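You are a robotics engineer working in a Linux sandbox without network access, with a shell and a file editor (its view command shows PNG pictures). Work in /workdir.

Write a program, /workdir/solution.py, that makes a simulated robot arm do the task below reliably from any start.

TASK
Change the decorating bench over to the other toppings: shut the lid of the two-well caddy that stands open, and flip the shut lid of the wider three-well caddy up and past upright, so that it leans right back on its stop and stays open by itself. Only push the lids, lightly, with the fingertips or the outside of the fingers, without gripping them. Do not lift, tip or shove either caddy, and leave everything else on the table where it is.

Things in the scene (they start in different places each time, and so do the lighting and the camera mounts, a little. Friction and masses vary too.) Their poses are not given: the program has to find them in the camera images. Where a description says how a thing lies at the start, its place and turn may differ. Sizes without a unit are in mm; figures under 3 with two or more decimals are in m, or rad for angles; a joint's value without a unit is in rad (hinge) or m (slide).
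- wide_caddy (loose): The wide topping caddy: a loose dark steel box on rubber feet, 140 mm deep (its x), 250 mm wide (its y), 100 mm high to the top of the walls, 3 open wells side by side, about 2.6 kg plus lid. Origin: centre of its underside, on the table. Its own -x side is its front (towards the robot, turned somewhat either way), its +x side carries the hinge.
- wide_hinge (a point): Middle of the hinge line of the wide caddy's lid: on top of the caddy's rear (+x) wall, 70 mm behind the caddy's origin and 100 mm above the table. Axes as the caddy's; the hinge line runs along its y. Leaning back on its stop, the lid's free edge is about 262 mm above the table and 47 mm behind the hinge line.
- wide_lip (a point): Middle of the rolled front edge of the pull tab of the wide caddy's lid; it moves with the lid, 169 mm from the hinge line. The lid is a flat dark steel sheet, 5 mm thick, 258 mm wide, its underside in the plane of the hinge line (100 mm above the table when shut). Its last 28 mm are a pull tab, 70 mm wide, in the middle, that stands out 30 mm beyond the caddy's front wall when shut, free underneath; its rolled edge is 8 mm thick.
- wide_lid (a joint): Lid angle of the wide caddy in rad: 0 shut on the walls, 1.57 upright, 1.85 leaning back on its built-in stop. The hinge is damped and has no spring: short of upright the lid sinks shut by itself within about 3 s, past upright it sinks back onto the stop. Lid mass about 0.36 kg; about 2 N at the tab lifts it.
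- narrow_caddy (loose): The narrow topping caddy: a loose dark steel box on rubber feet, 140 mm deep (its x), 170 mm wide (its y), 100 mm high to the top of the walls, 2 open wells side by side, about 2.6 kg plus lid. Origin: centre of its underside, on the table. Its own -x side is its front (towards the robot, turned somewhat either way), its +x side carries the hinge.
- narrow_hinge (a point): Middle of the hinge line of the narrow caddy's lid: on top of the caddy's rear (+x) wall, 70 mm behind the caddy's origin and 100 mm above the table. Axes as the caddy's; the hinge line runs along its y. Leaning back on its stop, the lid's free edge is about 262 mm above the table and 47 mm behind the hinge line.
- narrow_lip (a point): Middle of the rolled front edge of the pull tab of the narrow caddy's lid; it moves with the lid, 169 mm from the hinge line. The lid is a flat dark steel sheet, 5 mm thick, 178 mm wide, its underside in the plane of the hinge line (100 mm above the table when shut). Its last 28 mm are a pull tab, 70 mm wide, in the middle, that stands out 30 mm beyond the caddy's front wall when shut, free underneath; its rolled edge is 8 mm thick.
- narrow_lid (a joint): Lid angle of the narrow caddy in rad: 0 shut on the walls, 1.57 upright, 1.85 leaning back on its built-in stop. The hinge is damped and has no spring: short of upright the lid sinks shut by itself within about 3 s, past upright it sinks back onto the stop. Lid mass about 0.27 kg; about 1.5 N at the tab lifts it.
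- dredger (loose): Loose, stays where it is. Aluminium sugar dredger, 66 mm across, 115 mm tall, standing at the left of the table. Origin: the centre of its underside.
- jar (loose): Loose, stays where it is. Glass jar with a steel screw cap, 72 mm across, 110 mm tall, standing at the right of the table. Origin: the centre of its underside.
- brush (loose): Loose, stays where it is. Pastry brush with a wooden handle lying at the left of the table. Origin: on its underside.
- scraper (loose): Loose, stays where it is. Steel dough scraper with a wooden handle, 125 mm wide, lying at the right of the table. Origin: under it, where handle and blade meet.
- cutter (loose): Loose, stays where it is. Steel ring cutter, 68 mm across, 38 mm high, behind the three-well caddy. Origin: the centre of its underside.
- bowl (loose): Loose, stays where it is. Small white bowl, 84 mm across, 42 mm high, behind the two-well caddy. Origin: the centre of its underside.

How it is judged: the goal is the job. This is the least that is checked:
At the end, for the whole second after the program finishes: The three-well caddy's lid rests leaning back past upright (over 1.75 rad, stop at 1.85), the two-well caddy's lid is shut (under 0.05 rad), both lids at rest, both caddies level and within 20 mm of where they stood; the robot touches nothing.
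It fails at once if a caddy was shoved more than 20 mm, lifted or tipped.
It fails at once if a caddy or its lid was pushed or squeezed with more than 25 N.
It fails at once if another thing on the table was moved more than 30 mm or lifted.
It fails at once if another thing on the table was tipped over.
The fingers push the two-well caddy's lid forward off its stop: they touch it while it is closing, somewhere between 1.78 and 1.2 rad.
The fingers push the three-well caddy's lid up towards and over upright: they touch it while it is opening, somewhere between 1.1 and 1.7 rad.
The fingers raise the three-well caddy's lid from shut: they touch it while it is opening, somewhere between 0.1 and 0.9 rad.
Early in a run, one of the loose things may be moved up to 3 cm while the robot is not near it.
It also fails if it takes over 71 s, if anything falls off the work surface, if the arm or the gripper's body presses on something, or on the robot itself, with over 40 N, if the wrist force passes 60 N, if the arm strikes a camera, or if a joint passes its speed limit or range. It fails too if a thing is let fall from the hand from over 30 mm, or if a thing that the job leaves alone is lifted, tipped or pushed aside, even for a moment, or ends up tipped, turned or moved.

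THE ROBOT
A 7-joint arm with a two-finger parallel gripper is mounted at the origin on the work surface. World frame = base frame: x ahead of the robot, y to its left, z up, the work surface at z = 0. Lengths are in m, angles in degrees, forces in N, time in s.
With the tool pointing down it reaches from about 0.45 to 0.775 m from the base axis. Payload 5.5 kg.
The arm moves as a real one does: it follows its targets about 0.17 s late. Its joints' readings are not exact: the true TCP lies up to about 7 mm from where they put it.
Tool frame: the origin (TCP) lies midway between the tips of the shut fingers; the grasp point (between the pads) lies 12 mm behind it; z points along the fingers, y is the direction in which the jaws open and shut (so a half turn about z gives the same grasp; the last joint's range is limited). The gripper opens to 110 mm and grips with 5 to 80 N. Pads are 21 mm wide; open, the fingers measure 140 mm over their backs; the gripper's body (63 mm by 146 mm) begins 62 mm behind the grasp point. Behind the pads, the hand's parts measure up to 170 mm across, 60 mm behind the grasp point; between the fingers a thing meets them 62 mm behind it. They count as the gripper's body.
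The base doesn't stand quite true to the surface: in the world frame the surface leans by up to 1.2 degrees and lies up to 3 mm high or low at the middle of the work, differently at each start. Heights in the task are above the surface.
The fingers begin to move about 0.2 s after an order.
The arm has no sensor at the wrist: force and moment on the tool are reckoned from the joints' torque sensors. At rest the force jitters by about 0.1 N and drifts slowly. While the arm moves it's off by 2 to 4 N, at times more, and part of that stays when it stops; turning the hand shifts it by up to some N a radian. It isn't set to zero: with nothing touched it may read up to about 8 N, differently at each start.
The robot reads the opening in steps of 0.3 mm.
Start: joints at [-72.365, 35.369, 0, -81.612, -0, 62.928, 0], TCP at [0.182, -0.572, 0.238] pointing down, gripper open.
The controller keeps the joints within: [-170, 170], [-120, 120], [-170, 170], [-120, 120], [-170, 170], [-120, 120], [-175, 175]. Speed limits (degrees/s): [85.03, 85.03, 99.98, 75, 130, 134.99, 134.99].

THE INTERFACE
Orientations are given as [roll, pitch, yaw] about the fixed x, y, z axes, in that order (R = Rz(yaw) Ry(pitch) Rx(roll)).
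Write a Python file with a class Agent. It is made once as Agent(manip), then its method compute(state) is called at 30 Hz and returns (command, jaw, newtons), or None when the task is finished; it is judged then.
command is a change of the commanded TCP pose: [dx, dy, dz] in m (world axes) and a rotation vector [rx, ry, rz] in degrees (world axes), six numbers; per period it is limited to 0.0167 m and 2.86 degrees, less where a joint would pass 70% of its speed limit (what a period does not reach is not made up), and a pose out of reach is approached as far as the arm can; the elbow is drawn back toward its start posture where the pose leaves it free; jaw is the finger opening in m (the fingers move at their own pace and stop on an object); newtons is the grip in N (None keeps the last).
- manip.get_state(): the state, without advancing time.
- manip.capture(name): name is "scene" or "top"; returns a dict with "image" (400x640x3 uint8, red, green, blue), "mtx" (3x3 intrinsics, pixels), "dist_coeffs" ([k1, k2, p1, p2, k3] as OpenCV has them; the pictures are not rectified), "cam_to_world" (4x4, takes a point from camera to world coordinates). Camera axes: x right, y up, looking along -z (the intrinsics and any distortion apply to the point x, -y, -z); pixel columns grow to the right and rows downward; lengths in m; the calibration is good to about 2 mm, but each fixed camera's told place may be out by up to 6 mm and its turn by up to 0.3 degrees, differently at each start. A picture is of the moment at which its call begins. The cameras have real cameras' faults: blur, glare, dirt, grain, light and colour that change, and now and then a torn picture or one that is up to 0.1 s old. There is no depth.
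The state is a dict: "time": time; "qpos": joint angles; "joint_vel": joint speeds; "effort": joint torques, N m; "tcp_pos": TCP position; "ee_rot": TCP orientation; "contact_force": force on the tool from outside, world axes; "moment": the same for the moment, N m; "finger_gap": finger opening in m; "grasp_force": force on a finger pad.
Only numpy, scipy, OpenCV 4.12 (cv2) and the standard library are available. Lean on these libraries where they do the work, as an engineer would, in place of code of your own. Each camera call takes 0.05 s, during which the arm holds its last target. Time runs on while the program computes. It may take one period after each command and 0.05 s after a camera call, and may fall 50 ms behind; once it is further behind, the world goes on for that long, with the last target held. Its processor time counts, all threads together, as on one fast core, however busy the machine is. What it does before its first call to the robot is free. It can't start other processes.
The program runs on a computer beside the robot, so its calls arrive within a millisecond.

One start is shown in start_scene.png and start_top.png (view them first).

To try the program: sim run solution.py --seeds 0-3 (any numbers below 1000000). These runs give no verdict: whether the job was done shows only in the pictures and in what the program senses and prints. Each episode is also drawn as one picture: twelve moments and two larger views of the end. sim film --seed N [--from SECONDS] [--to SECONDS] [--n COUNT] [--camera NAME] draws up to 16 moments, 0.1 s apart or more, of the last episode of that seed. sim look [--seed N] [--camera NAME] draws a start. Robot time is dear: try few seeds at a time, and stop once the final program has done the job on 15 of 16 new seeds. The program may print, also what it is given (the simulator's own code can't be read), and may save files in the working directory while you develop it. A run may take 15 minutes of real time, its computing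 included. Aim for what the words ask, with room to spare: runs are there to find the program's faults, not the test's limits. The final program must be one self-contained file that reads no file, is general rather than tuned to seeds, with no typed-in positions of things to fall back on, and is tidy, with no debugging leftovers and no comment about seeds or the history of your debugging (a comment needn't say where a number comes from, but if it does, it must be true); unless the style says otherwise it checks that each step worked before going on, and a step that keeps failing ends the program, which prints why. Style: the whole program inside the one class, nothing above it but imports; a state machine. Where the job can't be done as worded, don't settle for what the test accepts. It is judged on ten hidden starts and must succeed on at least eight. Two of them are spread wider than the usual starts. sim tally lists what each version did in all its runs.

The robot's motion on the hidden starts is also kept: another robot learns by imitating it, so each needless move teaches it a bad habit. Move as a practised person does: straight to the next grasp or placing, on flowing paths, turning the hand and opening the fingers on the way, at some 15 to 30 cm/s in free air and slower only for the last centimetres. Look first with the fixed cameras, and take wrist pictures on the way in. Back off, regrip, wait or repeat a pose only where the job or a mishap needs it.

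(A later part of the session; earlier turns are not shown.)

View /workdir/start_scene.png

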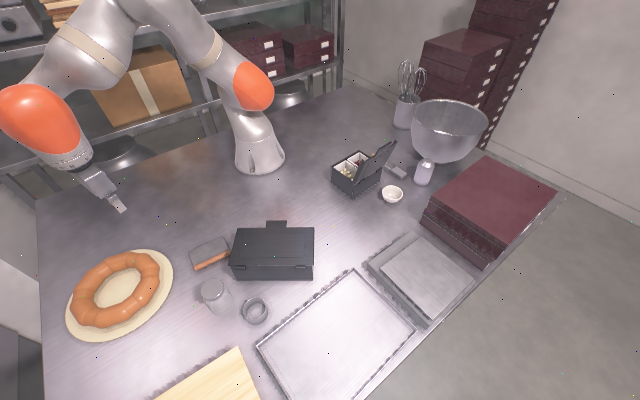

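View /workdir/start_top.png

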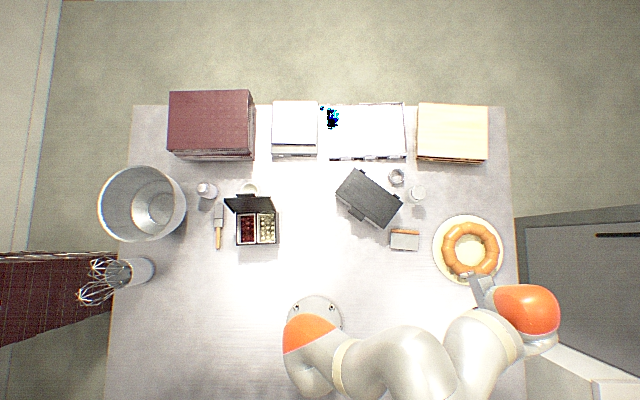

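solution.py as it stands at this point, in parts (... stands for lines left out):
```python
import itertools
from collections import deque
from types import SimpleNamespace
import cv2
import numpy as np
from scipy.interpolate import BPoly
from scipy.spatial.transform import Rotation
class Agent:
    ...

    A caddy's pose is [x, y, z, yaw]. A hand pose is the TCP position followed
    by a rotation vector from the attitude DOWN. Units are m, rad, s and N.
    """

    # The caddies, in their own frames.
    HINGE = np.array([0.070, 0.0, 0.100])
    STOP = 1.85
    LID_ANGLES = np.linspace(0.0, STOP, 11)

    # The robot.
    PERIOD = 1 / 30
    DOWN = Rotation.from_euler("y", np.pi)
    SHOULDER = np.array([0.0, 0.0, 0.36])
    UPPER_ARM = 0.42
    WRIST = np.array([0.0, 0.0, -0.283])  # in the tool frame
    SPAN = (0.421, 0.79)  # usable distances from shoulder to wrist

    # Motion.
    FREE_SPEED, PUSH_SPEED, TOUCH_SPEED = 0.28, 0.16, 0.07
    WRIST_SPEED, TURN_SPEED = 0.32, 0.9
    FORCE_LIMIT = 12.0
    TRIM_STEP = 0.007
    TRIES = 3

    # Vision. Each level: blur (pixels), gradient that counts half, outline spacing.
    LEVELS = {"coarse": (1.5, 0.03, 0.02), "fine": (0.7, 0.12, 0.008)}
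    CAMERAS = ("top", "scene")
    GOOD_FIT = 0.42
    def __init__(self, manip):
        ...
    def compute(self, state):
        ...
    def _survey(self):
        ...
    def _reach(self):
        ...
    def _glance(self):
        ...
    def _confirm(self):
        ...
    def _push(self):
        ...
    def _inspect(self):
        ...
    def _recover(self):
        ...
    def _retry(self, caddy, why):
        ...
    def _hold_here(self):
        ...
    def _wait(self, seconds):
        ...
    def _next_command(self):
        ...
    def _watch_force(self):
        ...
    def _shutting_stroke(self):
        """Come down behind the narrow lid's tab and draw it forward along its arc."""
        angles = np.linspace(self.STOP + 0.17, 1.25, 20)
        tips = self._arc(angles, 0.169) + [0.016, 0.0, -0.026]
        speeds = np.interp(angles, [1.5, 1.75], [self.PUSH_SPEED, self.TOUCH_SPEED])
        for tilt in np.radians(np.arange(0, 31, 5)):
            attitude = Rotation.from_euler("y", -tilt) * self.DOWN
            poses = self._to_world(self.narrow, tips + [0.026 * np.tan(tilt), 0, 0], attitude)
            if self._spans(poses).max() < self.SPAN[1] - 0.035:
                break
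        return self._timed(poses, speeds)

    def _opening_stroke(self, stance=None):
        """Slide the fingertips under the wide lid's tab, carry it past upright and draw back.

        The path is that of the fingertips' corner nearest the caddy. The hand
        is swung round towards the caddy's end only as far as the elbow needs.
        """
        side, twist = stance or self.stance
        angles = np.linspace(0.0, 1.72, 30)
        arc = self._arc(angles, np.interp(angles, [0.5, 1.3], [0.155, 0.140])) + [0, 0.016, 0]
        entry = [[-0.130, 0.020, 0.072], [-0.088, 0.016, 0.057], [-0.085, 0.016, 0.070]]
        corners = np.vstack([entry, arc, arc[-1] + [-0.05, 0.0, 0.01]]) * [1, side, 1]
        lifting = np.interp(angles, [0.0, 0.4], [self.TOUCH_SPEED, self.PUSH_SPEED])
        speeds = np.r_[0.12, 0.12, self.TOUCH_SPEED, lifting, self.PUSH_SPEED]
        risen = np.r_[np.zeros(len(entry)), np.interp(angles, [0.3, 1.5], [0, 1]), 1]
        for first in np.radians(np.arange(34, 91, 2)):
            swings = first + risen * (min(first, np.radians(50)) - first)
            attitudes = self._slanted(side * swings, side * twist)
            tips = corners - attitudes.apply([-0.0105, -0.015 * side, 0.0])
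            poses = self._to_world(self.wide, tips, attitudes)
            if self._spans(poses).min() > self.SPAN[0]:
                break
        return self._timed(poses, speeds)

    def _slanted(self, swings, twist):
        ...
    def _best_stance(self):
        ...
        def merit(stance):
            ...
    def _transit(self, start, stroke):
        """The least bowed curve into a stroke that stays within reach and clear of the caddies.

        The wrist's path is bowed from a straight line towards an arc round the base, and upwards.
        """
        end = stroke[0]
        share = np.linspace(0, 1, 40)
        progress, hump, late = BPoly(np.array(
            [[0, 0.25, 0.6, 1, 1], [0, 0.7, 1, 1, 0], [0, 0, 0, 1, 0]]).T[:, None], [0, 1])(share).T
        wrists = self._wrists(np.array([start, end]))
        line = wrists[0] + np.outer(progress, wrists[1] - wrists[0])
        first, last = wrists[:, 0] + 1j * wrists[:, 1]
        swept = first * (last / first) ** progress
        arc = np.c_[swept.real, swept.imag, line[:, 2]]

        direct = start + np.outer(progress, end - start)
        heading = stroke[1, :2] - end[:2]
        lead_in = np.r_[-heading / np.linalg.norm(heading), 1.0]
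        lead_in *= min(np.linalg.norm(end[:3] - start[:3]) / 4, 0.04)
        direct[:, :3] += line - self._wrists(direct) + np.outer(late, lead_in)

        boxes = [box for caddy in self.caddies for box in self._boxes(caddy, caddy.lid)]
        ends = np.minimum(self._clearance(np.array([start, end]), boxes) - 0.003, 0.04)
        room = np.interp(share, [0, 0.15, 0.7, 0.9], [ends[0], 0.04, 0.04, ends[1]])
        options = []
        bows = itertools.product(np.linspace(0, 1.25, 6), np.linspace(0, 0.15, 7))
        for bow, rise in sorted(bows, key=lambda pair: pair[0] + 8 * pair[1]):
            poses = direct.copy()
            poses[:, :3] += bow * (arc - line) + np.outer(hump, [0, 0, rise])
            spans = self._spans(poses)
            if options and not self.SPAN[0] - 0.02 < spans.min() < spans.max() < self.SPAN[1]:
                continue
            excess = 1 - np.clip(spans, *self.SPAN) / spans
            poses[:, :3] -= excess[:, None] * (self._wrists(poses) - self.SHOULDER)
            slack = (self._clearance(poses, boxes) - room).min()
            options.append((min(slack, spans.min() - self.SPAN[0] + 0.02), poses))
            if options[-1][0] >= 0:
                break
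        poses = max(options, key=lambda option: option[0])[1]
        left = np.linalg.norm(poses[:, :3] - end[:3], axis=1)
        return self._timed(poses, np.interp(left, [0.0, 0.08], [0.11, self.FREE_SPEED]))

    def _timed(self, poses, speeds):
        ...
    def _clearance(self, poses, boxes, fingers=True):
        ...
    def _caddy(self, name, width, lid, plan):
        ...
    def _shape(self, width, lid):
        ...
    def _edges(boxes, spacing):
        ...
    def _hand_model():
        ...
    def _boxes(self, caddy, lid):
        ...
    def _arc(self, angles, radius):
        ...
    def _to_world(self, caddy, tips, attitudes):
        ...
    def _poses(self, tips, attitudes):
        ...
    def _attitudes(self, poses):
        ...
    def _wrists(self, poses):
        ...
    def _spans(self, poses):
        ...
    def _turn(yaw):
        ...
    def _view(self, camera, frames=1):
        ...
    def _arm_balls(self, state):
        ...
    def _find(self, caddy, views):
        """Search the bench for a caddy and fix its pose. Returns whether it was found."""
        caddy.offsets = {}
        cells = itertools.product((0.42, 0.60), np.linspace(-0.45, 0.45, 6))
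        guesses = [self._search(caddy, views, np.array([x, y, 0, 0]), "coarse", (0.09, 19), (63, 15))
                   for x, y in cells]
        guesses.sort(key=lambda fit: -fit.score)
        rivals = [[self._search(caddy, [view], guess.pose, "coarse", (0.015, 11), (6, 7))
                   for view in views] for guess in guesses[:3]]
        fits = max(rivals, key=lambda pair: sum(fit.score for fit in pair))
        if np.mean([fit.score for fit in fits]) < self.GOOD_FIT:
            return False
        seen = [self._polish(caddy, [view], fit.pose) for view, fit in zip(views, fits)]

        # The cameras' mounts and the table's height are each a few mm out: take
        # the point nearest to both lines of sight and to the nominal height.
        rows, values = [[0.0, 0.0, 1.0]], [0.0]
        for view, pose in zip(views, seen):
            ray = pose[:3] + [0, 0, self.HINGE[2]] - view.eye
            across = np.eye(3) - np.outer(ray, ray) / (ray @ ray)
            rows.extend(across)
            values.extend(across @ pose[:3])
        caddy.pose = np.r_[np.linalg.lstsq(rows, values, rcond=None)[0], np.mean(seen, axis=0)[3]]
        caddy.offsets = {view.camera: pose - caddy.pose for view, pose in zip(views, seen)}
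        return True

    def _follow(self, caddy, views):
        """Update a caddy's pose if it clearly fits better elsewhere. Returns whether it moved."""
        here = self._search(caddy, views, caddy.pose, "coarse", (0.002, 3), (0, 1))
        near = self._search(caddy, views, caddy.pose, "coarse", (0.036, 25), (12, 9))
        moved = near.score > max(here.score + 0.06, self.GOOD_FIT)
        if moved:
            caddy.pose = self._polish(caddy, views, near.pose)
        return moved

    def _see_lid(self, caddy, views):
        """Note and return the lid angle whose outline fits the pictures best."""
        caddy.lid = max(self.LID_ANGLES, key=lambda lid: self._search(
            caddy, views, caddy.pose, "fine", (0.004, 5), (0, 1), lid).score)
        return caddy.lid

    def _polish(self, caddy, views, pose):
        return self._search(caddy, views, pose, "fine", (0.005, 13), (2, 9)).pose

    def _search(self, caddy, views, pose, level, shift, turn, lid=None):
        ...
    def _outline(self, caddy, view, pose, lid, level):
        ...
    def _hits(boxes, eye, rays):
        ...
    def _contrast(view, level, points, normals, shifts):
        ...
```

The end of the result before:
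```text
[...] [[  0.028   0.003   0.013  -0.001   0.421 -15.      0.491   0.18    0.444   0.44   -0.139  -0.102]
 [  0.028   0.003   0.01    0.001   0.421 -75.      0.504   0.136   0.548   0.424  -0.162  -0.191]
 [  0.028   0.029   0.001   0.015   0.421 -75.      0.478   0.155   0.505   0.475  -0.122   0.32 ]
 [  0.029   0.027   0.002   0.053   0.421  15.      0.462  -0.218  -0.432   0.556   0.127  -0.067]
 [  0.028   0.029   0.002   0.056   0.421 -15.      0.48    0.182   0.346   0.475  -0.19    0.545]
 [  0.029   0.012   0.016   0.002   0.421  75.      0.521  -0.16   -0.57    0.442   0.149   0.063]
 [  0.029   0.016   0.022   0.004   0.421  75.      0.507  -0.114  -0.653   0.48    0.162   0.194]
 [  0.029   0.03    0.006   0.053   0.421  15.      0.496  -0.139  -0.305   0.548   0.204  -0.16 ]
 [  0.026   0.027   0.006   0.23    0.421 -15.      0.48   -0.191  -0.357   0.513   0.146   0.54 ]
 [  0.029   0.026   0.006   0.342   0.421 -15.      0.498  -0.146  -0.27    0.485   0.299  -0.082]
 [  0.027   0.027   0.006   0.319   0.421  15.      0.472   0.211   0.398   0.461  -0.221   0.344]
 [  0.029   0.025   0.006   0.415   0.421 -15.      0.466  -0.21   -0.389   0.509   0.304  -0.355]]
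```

```bash
cd /workdir; mkdir -p logs; cat > tail.py <<'E'

import pickle, time
Base = Agent
class Tap:
    def __init__(s, m): s.m = m; s.shots = []
    def get_state(s): return s.m.get_state()
    def capture(s, n):
        st = s.m.get_state(); c = s.m.capture(n); s.shots.append((n, st, c)); return c
class Agent(Base):
    def __init__(s, m):
        Base.__init__(s, Tap(m)); s.log = []; np.set_printoptions(precision=3, suppress=True, linewidth=200)
    def _follow(s, c, v):
        p = c.pose.copy(); h = s._search(c, v, p, "coarse", (0.002, 3), (0, 1)).score
        r = Base._follow(s, c, v); print(f"{s.robot['time']:.1f} follow {c.name} {h:.2f}", r, c.pose - p); return r
    def _see_lid(s, c, v):
        sc = np.array([s._search(c, v, c.pose, "fine", (0.004, 5), (0, 1), l).score for l in s.LID_ANGLES])
        r = Base._see_lid(s, c, v); print(f"{s.robot['time']:.1f} lid {c.name} {r:.2f}", (sc*100).astype(int)); return r
    def compute(s, st):
        r = Base.compute(s, st)
        s.log.append((st, s.sent.copy(), s.state.__name__ if s.state else '', s.target.name))
        if len(s.log) == 1: print(s.narrow.pose, s.wide.pose, s.stance)
        if r is None:
            k = int(abs(s.manip.shots[0][2]['cam_to_world'][0][3]) * 1e7); print('log', k)
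            pickle.dump(dict(log=s.log, shots=s.manip.shots, cad={c.name: (c.pose, c.offsets) for c in s.caddies}), open(f'/workdir/logs/{k}.pkl', 'wb'))
        return r
E
cat solution.py tail.py > dev.py; sim run dev.py --seeds 0; ls pics
```

```text
seed 0: ran (12.8 s, 0.33 s of it while the program computed)
  peaks (forces smoothed over 0.04 s; joint_speed as a share of its limit): {'wrist_N': 2.94, 'joint_speed': 0.49}
  printed:
    [ 0.464 -0.124  0.003  0.013] [ 0.517  0.133  0.004 -0.004] (1, np.float64(0.2617993877991494))
    2.9 follow two-well 0.67 False [0. 0. 0. 0.]
    6.6 lid two-well 0.00 [53 43 37 35 29 31 32 31 27 24 25]
    6.6 follow three-well 0.62 False [0. 0. 0. 0.]
    10.9 lid two-well 0.00 [54 43 38 35 30 32 33 31 27 24 24]
    10.9 lid three-well 1.67 [24 27 29 29 28 33 33 36 37 42 34]
    11.4 lid two-well 0.00 [54 43 38 35 30 32 33 31 27 23 24]
    11.4 lid three-well 1.85 [24 27 28 28 28 32 33 36 36 35 49]
    Done: the two-well lid is shut and the three-well lid leans on its stop.
    log 3592627
seed 0 drawn, picture: /workdir/pics/film_9_0.png
1 run
film_9_0.png
```

View /workdir/pics/film_9_0.png

```bash
cd /workdir; cat > lg.py <<'E'
import pickle,sys,numpy as np
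np.set_printoptions(precision=1,suppress=True,linewidth=200)
L=pickle.load(open(f'logs/{sys.argv[1]}.pkl','rb'))['log']; f0=L[0][0]['contact_force']
for i in list(range(1,len(L),int(sys.argv[2])))+[len(L)-1]:
    s,c,n,t=L[i]; p=L[i-1][0]
    print(f"{s['time']:.2f} {n[1:6]}",(s['tcp_pos']*1e3).astype(int),(c[:3]-s['tcp_pos'])*1e3,f"v{np.linalg.norm(s['tcp_pos']-p['tcp_pos'])/(s['time']-p['time']):.2f}",s['qpos'].astype(int),s['contact_force']-f0)
E
python3 lg.py 3592627 4; sim film --seed 0 --from 6.9 --to 10.5 --n 12 --camera scene
```

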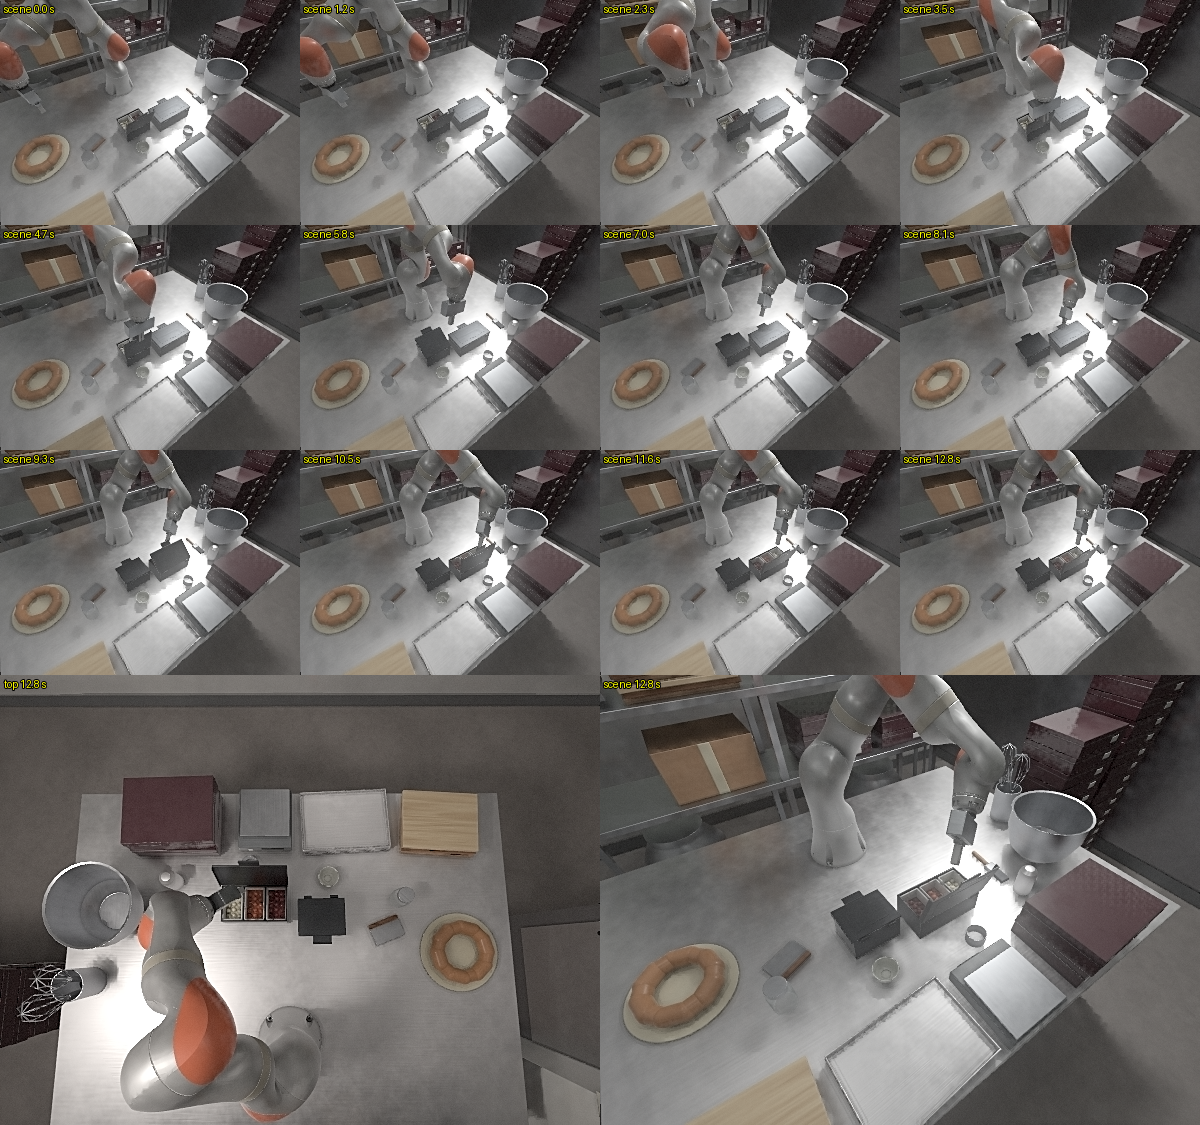

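```text
0.67 glanc [ 181 -571  237] [0.1 0.  0. ] v0.00 [-72  35   0 -81   0  62   0] [-0.2  0.   0.1]
0.80 glanc [ 181 -571  237] [3.5 3.6 2.1] v0.00 [-72  35   0 -81   0  62   0] [-0.3 -0.1  0.1]
0.93 glanc [ 184 -569  238] [16.7 16.9  9.3] v0.05 [-72  35   0 -81   0  62   0] [-1.8 -1.8 -1.7]
1.07 glanc [ 194 -558  244] [29.7 30.1 15.3] v0.17 [-71  33   0 -82   0  63   0] [-2.5 -2.3 -1.2]
1.20 glanc [ 215 -538  255] [34.5 35.2 16. ] v0.25 [-69  31   1 -84   0  63   0] [-1.1 -0.4 -1.4]
1.33 glanc [ 239 -514  266] [35.7 36.5 14.6] v0.27 [-67  29   2 -86  -1  63   0] [-2.1 -0.5 -0.4]
1.47 glanc [ 264 -489  276] [36.3 36.8 13.1] v0.28 [-64  27   4 -87  -2  64  -1] [-2.3 -0.2 -0.4]
1.60 glanc [ 289 -464  285] [36.7 37.  11.6] v0.28 [-61  26   5 -88  -2  65  -1] [-1.9  0.7 -1.7]
1.73 glanc [ 315 -438  294] [37.1 37.1 10.3] v0.28 [-59  24   6 -89  -3  65  -1] [-1.8 -0.3 -1.1]
1.87 glanc [ 341 -413  301] [37.5 37.1  9.1] v0.28 [-56  23   7 -89  -3  66  -1] [-3.3  0.7 -1.5]
2.00 glanc [ 368 -387  307] [37.8 37.1  7.8] v0.28 [-53  23   9 -89  -3  67   0] [-4.1 -0.2 -1.6]
2.13 glanc [ 394 -362  313] [38.  37.2  6.5] v0.28 [-50  23  10 -88  -4  68   0] [-2.9  0.1 -1.2]
2.27 glanc [ 421 -336  317] [38.2 37.2  5.1] v0.28 [-47  23  11 -87  -4  68   0] [-4.9 -0.8 -0.2]
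2.40 glanc [ 447 -311  321] [38.4 37.3  3.4] v0.28 [-43  24  12 -86  -5  69   0] [-4.  -0.3 -1. ]
2.53 glanc [ 474 -285  323] [38.4 37.4  1.4] v0.28 [-40  25  13 -84  -6  70   0] [-5.2 -1.   0.2]
2.72 confi [ 507 -254  324] [32.6 31.7 -1.4] v0.19 [-36  27  14 -81  -6  71   0] [-5.8 -1.  -1.1]
2.85 confi [ 529 -233  324] [36.7 36.4 -5.1] v0.25 [-33  28  14 -79  -7  72  -1] [-5.2 -2.7 -0.3]
3.03 push [ 560 -202  319] [30.7 31.2 -9.9] v0.19 [-29  31  15 -76  -8  73  -1] [-4.3 -1.8 -0.3]
3.17 push [ 581 -182  313] [ 30.3  33.1 -18.9] v0.25 [-27  33  15 -74  -8  73  -2] [-4.2 -1.5  0.2]
3.30 push [ 602 -159  301] [ 20.9  26.3 -26.7] v0.25 [-24  35  15 -72  -9  73  -3] [-4.7 -1.2 -0.6]
3.43 push [ 618 -140  283] [  8.8  15.5 -28.9] v0.21 [-21  38  15 -71  -9  71  -4] [-4.5 -1.  -0.4]
3.57 reach [ 624 -129  262] [  0.3   6.8 -24.6] v0.17 [-20  39  14 -71 -10  69  -4] [-4.4 -1.5  0.2]
3.70 reach [ 625 -124  245] [ -4.8   2.1 -13.3] v0.12 [-19  40  14 -72  -9  67  -5] [-4.1 -1.1 -1. ]
3.83 reach [ 622 -122  235] [-9.   0.3 -1.4] v0.06 [-19  40  13 -74  -9  66  -5] [-3.8 -2.2 -0.5]
3.97 reach [ 616 -122  234] [-11.5  -0.1   3.4] v0.05 [-19  39  12 -75  -8  65  -6] [-4.1 -1.4 -1.1]
4.10 reach [ 608 -122  236] [-12.4  -0.2   3.9] v0.07 [-19  38  12 -77  -8  65  -6] [-3.7 -1.6 -1. ]
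4.23 reach [ 599 -122  238] [-12.9  -0.2   3.4] v0.07 [-19  37  11 -78  -7  64  -6] [-2.4 -2.3 -1.1]
4.37 reach [ 591 -122  241] [-14.1  -0.2   2.8] v0.07 [-19  36  11 -80  -7  64  -7] [-3.7 -2.5 -1.2]
4.50 reach [ 581 -122  243] [-17.2  -0.2   2.2] v0.08 [-19  34  10 -82  -6  63  -7] [-2.4 -2.6  0.6]
4.63 reach [ 569 -122  244] [-22.1  -0.3   1. ] v0.10 [-19  33  10 -84  -6  62  -8] [-3.4 -1.5  0.1]
4.77 reach [ 554 -122  245] [-26.9  -0.3  -1.4] v0.12 [-19  31   9 -87  -5  61  -8] [-2.8 -1.9 -0.2]
4.90 glanc [ 536 -123  244] [-27.3   0.5  -3.9] v0.15 [-19  29   9 -90  -5  60  -9] [-3.1 -1.4  0.2]
5.03 glanc [ 517 -122  242] [-17.5   9.8  -2.2] v0.13 [-20  27   8 -94  -4  58 -10] [-3.4 -3.2  0.4]
5.17 glanc [ 504 -116  240] [-4.7 26.1  2.1] v0.10 [-19  25   8 -97  -5  56  -9] [-5.9 -5.6  0.4]
5.30 glanc [500 -99 242] [-1.3 35.1  2.4] v0.16 [-16  23   8 -99  -7  55  -6] [-3.7 -2.8 -1.8]
5.43 glanc [500 -75 243] [-3.5 36.8  0.3] v0.19 [ -11   22    7 -101  -10   53   -2] [-4.  -4.5 -0.9]
5.57 glanc [497 -50 243] [-7.1 36.2 -1.9] v0.19 [  -6   20    6 -104  -14   51    3] [-4.3 -3.4 -0.8]
5.70 glanc [493 -24 242] [-10.6  35.   -3.6] v0.19 [  -1   19    6 -106  -18   50    9] [-3.7 -3.1 -1.9]
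5.83 glanc [485   0 239] [-13.8  33.6  -5.2] v0.19 [   4   19    5 -108  -23   49   15] [-3.6 -2.4 -1.4]
5.97 glanc [476  23 236] [-16.8  31.8  -6.7] v0.19 [   9   18    5 -110  -28   48   22] [-4.3 -3.3 -0.4]
6.10 glanc [464  45 231] [-19.3  30.   -8.6] v0.19 [  15   18    4 -112  -33   49   29] [-4.2 -2.3 -1.3]
6.23 glanc [451  66 225] [-20.8  28.5 -10.8] v0.19 [  20   19    4 -114  -37   49   36] [-4.3 -3.8 -1.5]
6.42 confi [432  92 215] [-15.3  22.7 -11.1] v0.15 [  27   20    4 -117  -43   51   45] [-6.1 -3.3 -1.7]
6.55 confi [422 107 207] [-16.5  27.3 -17.5] v0.17 [  31   21    4 -117  -45   52   51] [-4.7 -4.4 -0.8]
6.73 push [407 132 191] [-13.3  19.2 -20.9] v0.15 [  37   25    4 -118  -49   54   58] [-4.5 -3.9 -1.9]
6.87 push [398 145 177] [-14.7  16.6 -32.9] v0.18 [  41   28    3 -118  -51   55   63] [-5.  -2.5 -0.1]
7.00 push [388 157 154] [-11.5   8.1 -38.3] v0.22 [  45   32    3 -118  -53   55   68] [-4.9 -3.1 -1.6]
7.13 push [380 163 128] [ -6.3   0.2 -35.1] v0.21 [  48   36    2 -118  -55   55   73] [-4.9 -2.7 -1.4]
7.27 inspe [375 164 103] [ -1.8  -3.4 -27.7] v0.17 [  50   40    1 -118  -57   53   77] [-4.7 -2.5 -1.2]
7.40 inspe [374 162  84] [  3.9  -3.3 -18.9] v0.13 [  51   43    0 -118  -58   52   79] [-4.6 -4.4 -2. ]
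7.53 inspe [376 160  70] [ 13.   -2.5 -11.5] v0.09 [  52   45   -1 -117  -59   50   80] [-4.6 -3.3 -1.8]
7.67 inspe [385 158  62] [18.9 -2.3 -8.1] v0.10 [  52   46   -2 -116  -60   49   80] [-5.3 -3.  -2.1]
7.80 inspe [398 157  56] [16.7 -1.8 -2.9] v0.11 [  51   48   -3 -115  -60   48   79] [-5.2 -3.9 -2.3]
7.93 inspe [409 155  54] [ 9.  -0.8  6. ] v0.08 [  51   48   -4 -114  -60   48   78] [-4.  -3.7 -3.9]
8.07 inspe [416 155  57] [ 3.2 -0.1 11.5] v0.06 [  50   48   -5 -113  -60   47   77] [-4.4 -3.8 -3.1]
8.20 inspe [418 155  65] [ 0.8  0.  13. ] v0.07 [  51   47   -5 -113  -59   48   75] [-4.5 -4.3 -2.7]
8.33 inspe [419 155  74] [ 0.2 -0.  13.5] v0.07 [  51   46   -5 -113  -58   48   74] [-4.5 -5.1 -3.6]
8.47 inspe [419 155  83] [ 0.3 -0.1 14.6] v0.07 [  51   44   -6 -114  -57   48   73] [-4.8 -4.1 -5.1]
8.60 inspe [419 155  93] [ 1.2 -0.1 17. ] v0.08 [  51   43   -6 -114  -57   49   72] [-5.2 -4.6 -5.6]
8.73 inspe [420 155 105] [ 3.1 -0.1 20.3] v0.09 [  51   42   -6 -114  -56   50   70] [-3.8 -3.6 -5.4]
8.87 inspe [422 155 119] [ 6.1 -0.1 23.8] v0.11 [  51   40   -6 -114  -55   51   68] [-4.8 -3.9 -5.4]
9.00 inspe [426 155 135] [10.4 -0.2 26. ] v0.14 [  51   38   -6 -114  -54   52   66] [-5.3 -4.8 -5. ]
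9.13 inspe [434 155 153] [15.5 -0.3 25.3] v0.15 [  50   36   -6 -113  -53   53   63] [-5.4 -4.1 -5. ]
9.27 inspe [444 155 171] [20.  -0.3 22.6] v0.16 [  50   34   -7 -112  -53   54   60] [-6.6 -4.3 -2.7]
9.40 inspe [458 155 186] [23.5 -0.3 19.3] v0.16 [  49   33   -7 -111  -52   54   57] [-8.4 -5.1 -3.4]
9.53 inspe [474 155 200] [26.1 -0.4 15.8] v0.16 [  48   32   -8 -109  -51   55   54] [-7.  -3.9 -2.1]
9.67 inspe [492 155 211] [28.1 -0.5 11.8] v0.16 [  47   32   -8 -107  -51   55   51] [-8.  -4.4 -1.5]
9.80 inspe [511 154 219] [29.4 -0.4  8.4] v0.16 [  46   32   -9 -104  -51   55   49] [-6.8 -3.9 -0.9]
9.93 inspe [531 154 225] [30.1 -0.4  5.5] v0.16 [  44   33   -9 -102  -50   55   46] [-8.1 -4.6 -1.1]
10.07 inspe [552 154 229] [28.  -0.3  2.5] v0.16 [ 43  34 -10 -99 -50  55  44] [-6.  -4.3 -1.2]
10.20 inspe [572 154 231] [11.  -0.2  1.7] v0.13 [ 42  36 -10 -96 -49  54  42] [-5.5 -4.6 -2.5]
10.33 inspe [580 154 232] [-13.8   0.1   4. ] v0.02 [ 42  36 -11 -95 -48  54  41] [-2.4 -4.2 -2.3]
10.47 inspe [572 154 234] [-21.1   0.1   4.5] v0.10 [ 43  35 -11 -96 -48  54  41] [-1.8 -3.1 -2.8]
10.60 inspe [557 154 238] [-11.8  -0.1   2.4] v0.10 [ 44  34 -12 -98 -48  54  42] [-4.  -4.2 -1.7]
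10.73 inspe [549 154 239] [-3.2 -0.1  0.6] v0.04 [ 45  33 -12 -99 -48  54  43] [-4.7 -3.9 -1.9]
10.87 inspe [546 154 240] [-0.6 -0.1  0.1] v0.01 [  46   33  -13 -100  -48   54   43] [-4.1 -3.5 -1.3]
11.10 inspe [545 154 240] [ 0.  -0.1  0. ] v0.00 [  46   33  -13 -100  -48   54   43] [-3.7 -3.8 -2.4]
11.23 inspe [545 154 240] [ 0. -0.  0.] v0.00 [  47   33  -14 -100  -47   54   42] [-3.7 -3.5 -2.6]
11.37 inspe [545 154 240] [ 0. -0.  0.] v0.00 [  47   33  -14 -100  -47   54   42] [-4.  -3.6 -2.5]
11.40  [545 154 240] [ 0.  -0.1  0. ] v0.00 [  47   33  -14 -100  -47   54   42] [-4.  -3.7 -2.3]
picture: /workdir/pics/part_0_0.png
```

View /workdir/pics/part_0_0.png

```bash
cd /workdir; sim tally; sed -n 78,175p solution.py
```

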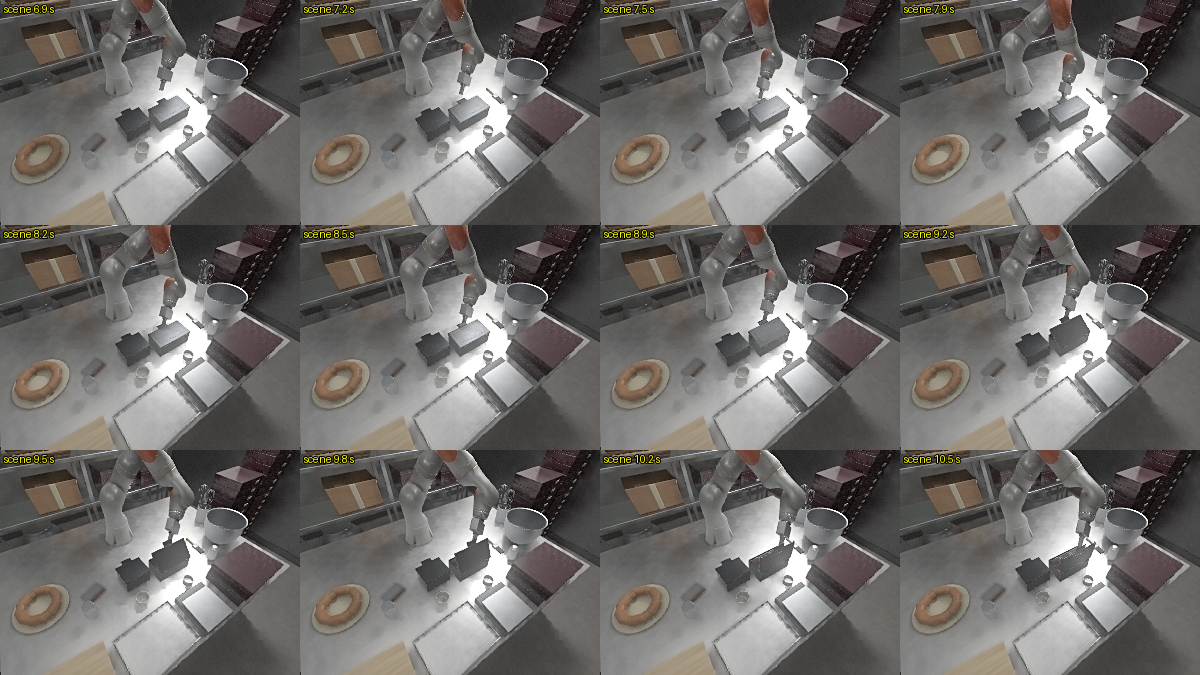

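```text
version 1, grab.py: 8 runs, on seeds 0-7; peak wrist force 0 N, highest fall 0 mm, largest shift of a thing to be left alone 0 mm
version 2, dev.py: 1 runs, on seeds 0; peak wrist force 3 N, highest fall 0 mm, largest shift of a thing to be left alone 0 mm
The program as it stands hasn't run.
            if self.state is None:
                return None
        return self._next_command(), 0.0, 20.0

    # ---------------------------------------------------------------- states

    def _survey(self):
        """Find both caddies before the arm moves."""
        views = [self._view(camera, frames=3) for camera in self.CAMERAS]
        if all(self._find(caddy, views) for caddy in self.caddies):
            self.stance = self._best_stance()
            return self._reach
        self.failed_looks += 1
        if self.failed_looks == self.TRIES:
            print("Stopped: the caddies were not found in the pictures.")
            return None
        self._wait(0.5)
        return self._survey

    def _reach(self):
        """Travel towards the target's lid, keeping the last stretch back for a fresh look."""
        self.trail = None
        self.stroke = self.target.plan()
        way = self._transit(self.window[-1], self.stroke)
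        self.queue.extend(way[:-24])
        self.last_stretch = way[-24:]
        return self._glance

    def _glance(self):
        """Take the top picture a little ahead of the other, so that the arm keeps moving."""
        self.top_view = self._view("top")
        self.queue.extend(self.last_stretch[:-16])
        self.last_stretch = self.last_stretch[-16:]
        return self._confirm

    def _confirm(self):
        """Check the step before, and bend the approach if the target has been moved."""
        views = [self.top_view, self._view("scene")]
        if self.target is self.wide and self._see_lid(self.narrow, views) > np.pi / 2:
            return self._retry(self.narrow, "stayed open")
        if self._follow(self.target, views):
            old_start, self.stroke = self.stroke[0], self.target.plan()
            share = np.linspace(0, 1, len(self.last_stretch) + 1)[1:, None]
            self.last_stretch = self.last_stretch + share * (self.stroke[0] - old_start)
        self.queue.extend(self.last_stretch)
        return self._push

    def _push(self):
        """Move the target's lid past upright; it sinks the rest of the way by itself."""
        self.trail = [self.sent]
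        self.queue.extend(self.stroke)
        if self.target is self.narrow and self.wide.lid < self.STOP:
            self.narrow.lid = self.LID_ANGLES[4]  # on its way down as the hand leaves
            self.target = self.wide
            return self._reach
        self._wait(0.6)
        self.failed_looks = 0
        return self._inspect

    def _inspect(self):
        """Finish once both lids are seen at the ends of their travel."""
        self.trail = None
        views = [self._view(camera) for camera in self.CAMERAS]
        shut = self._see_lid(self.narrow, views) == 0.0
        opened = self._see_lid(self.wide, views) == self.STOP
        if shut and opened:
            print("Done: the two-well lid is shut and the three-well lid leans on its stop.")
            return None
        self.failed_looks += 1
        if self.failed_looks <= self.TRIES:
            self._wait(0.4)
            return self._inspect
        if not shut:
            return self._retry(self.narrow, "is not shut")
        self.wide.trim += self.TRIM_STEP * self._turn(self.wide.pose[3])[:, 0]
        return self._retry(self.wide, "is not on its stop")

    def _recover(self):
        """Start afresh from where the hand came to rest after backing out of a push."""
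        self._hold_here()
        views = [self._view(camera) for camera in self.CAMERAS]
        if self._see_lid(self.narrow, views) > np.pi / 2:
            return self._retry(self.narrow, "took too much force")
        if self._see_lid(self.wide, views) < np.pi / 2:
            return self._retry(self.wide, "took too much force")
        return self._inspect

    def _retry(self, caddy, why):
        caddy.failures += 1
        if caddy.failures == self.TRIES:
            print(f"Stopped after {self.TRIES} tries: the {caddy.name} caddy's lid {why}.")
            return None
        print(f"Trying again: the {caddy.name} caddy's lid {why}.")
        self.target = caddy
        return self._reach

    # --------------------------------------------------------- driving the arm
```

```bash
cd /workdir; cat > ed.py <<'E'
s=open('solution.py').read()
def rep(a,b):
    global s
    assert s.count(a)==1,a
    s=s.replace(a,b)
def blk(x,y,t):
    global s
    s=s[:s.index('    def '+x+'(')]+t+s[s.index('    def '+y+'('):]
blk('_confirm','_recover','''    def _confirm(self):
        """Check the step before, and adapt the approach if a caddy has been moved."""
        views = [self.top_view, self._view("scene")]
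        if self.target is self.wide and self._see_lid(self.narrow, views) > self.UPRIGHT:
            return self._retry(self.narrow, "stayed open")
        if self.target is self.narrow and self._follow(self.wide, views):
            self.stance = self._best_stance()
        if self._follow(self.target, views):
            old_start, self.stroke = self.stroke[0], self.target.plan()
            share = np.minimum(np.linspace(0, 1.6, len(self.last_stretch) + 1)[1:, None], 1)
            self.last_stretch = self.last_stretch + share * (self.stroke[0] - old_start)
        self.queue.extend(self.last_stretch)
        return self._push

    def _push(self):
        """Move the target's lid past upright; it sinks the rest of the way by itself."""
        self.trail = [self.sent]
        self.sightings = []
        self.queue.extend(self.stroke[1:])
        if self.target is self.narrow and self.wide.lid < self.UPRIGHT:
            self.narrow.lid = self.LID_ANGLES[4]  # on its way down as the hand leaves
            self.target = self.wide
            return self._reach
        self._wait(0.6)
        return self._inspect

    def _inspect(self):
        """Judge the lids once two looks running show both at an end of their travel."""
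        self.trail = None
        views = [self._view(camera) for camera in self.CAMERAS]
        lids = [self._see_lid(caddy, views) for caddy in self.caddies]
        settled = self.sightings[-1:] == [lids] and set(lids) <= {0.0, self.STOP}
        self.sightings.append(lids)
        if not settled and len(self.sightings) < 8:
            self._wait(0.35)
            return self._inspect
        if self.narrow.lid > self.UPRIGHT:
            return self._retry(self.narrow, "stayed open")
        if self.wide.lid == 0.0:
            self.wide.trim += self.TRIM_STEP * self._turn(self.wide.pose[3])[:, 0]
            return self._retry(self.wide, "did not stay open")
        if settled:
            print("Done: the two-well lid is shut and the three-well lid leans on its stop.")
        else:
            print(f"Stopped: the lids were not seen to settle; last at {np.round(lids, 2)} rad.")
        return None

''')
blk('_follow','_see_lid','''    def _follow(self, caddy, views):
        """Update a caddy's pose if it clearly fits better elsewhere. Returns whether it moved."""
        near = self._search(caddy, views, caddy.pose, "coarse", (0.036, 25), (12, 9))
        best = self._polish(caddy, views, near.pose)
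        here = self._search(caddy, views, caddy.pose, "fine", (0.001, 3), (0, 1))
        moved = near.score > self.GOOD_FIT and best.score > here.score + 0.03
        if moved:
            caddy.pose = best.pose
        return moved

''')
rep('(0.005, 13), (2, 9)).pose','(0.005, 13), (2, 9))')
rep('[view], fit.pose) for','[view], fit.pose).pose for')
s=s.replace('> np.pi / 2','> self.UPRIGHT').replace('< np.pi / 2','< self.UPRIGHT')
rep('    STOP = 1.85\n','    UPRIGHT, STOP = 1.57, 1.85\n')
rep('        self.failed_looks = 0\n','        self.failed_looks = 0\n        self.sightings = []  # lid angles seen since the last push\n')
rep('np.linspace(0.0, 1.72, 30)','np.linspace(0.0, 1.77, 30)')
rep('''        lifting = np.interp(angles, [0.0, 0.4], [self.TOUCH_SPEED, self.PUSH_SPEED])
        speeds = np.r_[0.12, 0.12, self.TOUCH_SPEED, lifting, self.PUSH_SPEED]
''','''        from_end = np.minimum(angles, angles[::-1])
        lifting = np.interp(from_end, [0.05, 0.35], [self.TOUCH_SPEED, self.PUSH_SPEED])
        speeds = np.r_[self.NEAR_SPEED, self.NEAR_SPEED, self.TOUCH_SPEED, lifting, self.NEAR_SPEED]
''')
rep('FREE_SPEED, PUSH_SPEED, TOUCH_SPEED = 0.28, 0.16, 0.07','FREE_SPEED, PUSH_SPEED, NEAR_SPEED, TOUCH_SPEED = 0.28, 0.17, 0.12, 0.07')
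rep('[0.11, self.FREE_SPEED]','[self.NEAR_SPEED, self.FREE_SPEED]')
rep('''        speeds = np.interp(angles, [1.5, 1.75], [self.PUSH_SPEED, self.TOUCH_SPEED])''','''        speeds = np.interp(angles - self.STOP, [-0.25, 0.0, 0.17],
                           [self.PUSH_SPEED, self.TOUCH_SPEED, self.NEAR_SPEED])''')
open('solution.py','w').write(s)
E
python3 ed.py; cat solution.py tail.py > dev.py; sim run dev.py --seeds 1,3,5,7
```

```text
seed 1: ran (15.18 s, 0.42 s of it while the program computed)
  peaks (forces smoothed over 0.04 s; joint_speed as a share of its limit): {'wrist_N': 3.65, 'joint_speed': 0.48}
  printed:
    [ 0.44   0.296 -0.001  0.305] [ 0.526 -0.264 -0.003  0.563] (-1, np.float64(0.2617993877991494))
    4.4 follow three-well 0.73 False [0. 0. 0. 0.]
    4.4 follow two-well 0.60 True [-0.005  0.014  0.    -0.105]
    8.8 lid two-well 0.00 [30 22 20 18 14 13 15 15 15 14 14]
    8.8 follow three-well 0.69 False [0. 0. 0. 0.]
    13.3 lid two-well 0.00 [30 22 20 19 15 13 16 15 15 14 14]
    13.3 lid three-well 1.85 [30 28 30 30 33 33 35 34 31 34 47]
    13.8 lid two-well 0.00 [30 22 20 18 14 13 15 15 14 14 14]
    13.8 lid three-well 1.85 [30 28 30 30 33 33 35 34 31 34 47]
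    Done: the two-well lid is shut and the three-well lid leans on its stop.
    log 3636665
seed 3: ran (14.35 s, 0.42 s of it while the program computed)
  peaks (forces smoothed over 0.04 s; joint_speed as a share of its limit): {'wrist_N': 7.01, 'joint_speed': 0.51}
  printed:
    [0.402 0.263 0.    0.122] [ 0.516 -0.264  0.    -0.284] (-1, np.float64(0.2617993877991494))
    4.0 follow three-well 0.79 False [0. 0. 0. 0.]
    4.0 follow two-well 0.54 False [0. 0. 0. 0.]
    8.0 lid two-well 0.00 [39 30 26 23 23 25 26 29 29 26 27]
    8.0 follow three-well 0.82 False [0. 0. 0. 0.]
    12.5 lid two-well 0.00 [40 31 27 24 24 26 27 30 30 27 28]
    12.5 lid three-well 1.85 [34 30 30 27 26 29 30 35 38 40 50]
    12.9 lid two-well 0.00 [40 31 27 24 24 26 27 30 30 27 28]
    12.9 lid three-well 1.85 [34 30 29 26 26 28 29 34 37 39 50]
    Done: the two-well lid is shut and the three-well lid leans on its stop.
    log 3389092
seed 5: ran (14.38 s, 0.42 s of it while the program computed)
  peaks (forces smoothed over 0.04 s; joint_speed as a share of its limit): {'wrist_N': 4.44, 'joint_speed': 0.47}
  printed:
    [ 0.432  0.335  0.001 -0.454] [ 0.483 -0.201 -0.001 -0.367] (-1, np.float64(0.2617993877991494))
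    3.8 follow three-well 0.78 False [0. 0. 0. 0.]
    3.8 follow two-well 0.64 False [0. 0. 0. 0.]
    8.0 lid two-well 0.00 [44 37 28 22 20 19 18 20 23 23 21]
    8.0 follow three-well 0.77 False [0. 0. 0. 0.]
    12.6 lid two-well 0.00 [45 38 30 24 22 20 19 22 24 24 22]
    12.6 lid three-well 1.85 [34 30 30 30 28 29 31 33 38 42 58]
    13.0 lid two-well 0.00 [45 38 30 23 21 20 19 22 24 24 22]
    13.0 lid three-well 1.85 [34 29 31 30 29 29 30 33 38 42 57]
    Done: the two-well lid is shut and the three-well lid leans on its stop.
    log 3517455
seed 7: ran (13.2 s, 0.4 s of it while the program computed)
  peaks (forces smoothed over 0.04 s; joint_speed as a share of its limit): {'wrist_N': 3.9, 'joint_speed': 0.46}
  printed:
    [0.509 0.184 0.002 0.096] [ 0.536 -0.115  0.002 -0.41 ] (1, np.float64(0.9599310885968813))
    4.0 follow three-well 0.77 False [0. 0. 0. 0.]
    4.0 follow two-well 0.74 False [0. 0. 0. 0.]
    6.8 lid two-well 0.00 [50 33 34 31 28 30 31 32 31 29 27]
    6.8 follow three-well 0.74 False [0. 0. 0. 0.]
    11.4 lid two-well 0.00 [51 39 36 29 25 23 22 24 24 25 24]
    11.4 lid three-well 1.85 [32 29 28 28 24 24 28 26 34 37 41]
    11.8 lid two-well 0.00 [51 39 36 29 25 23 22 24 24 25 25]
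    11.8 lid three-well 1.85 [32 29 27 27 24 24 28 26 34 37 41]
    Done: the two-well lid is shut and the three-well lid leans on its stop.
    log 3256069
seed 1 drawn, picture: /workdir/pics/film_13_1.png
seed 3 drawn, picture: /workdir/pics/film_13_3.png
seed 5 drawn, picture: /workdir/pics/film_13_5.png
seed 7 drawn, picture: /workdir/pics/film_13_7.png
4 run
```

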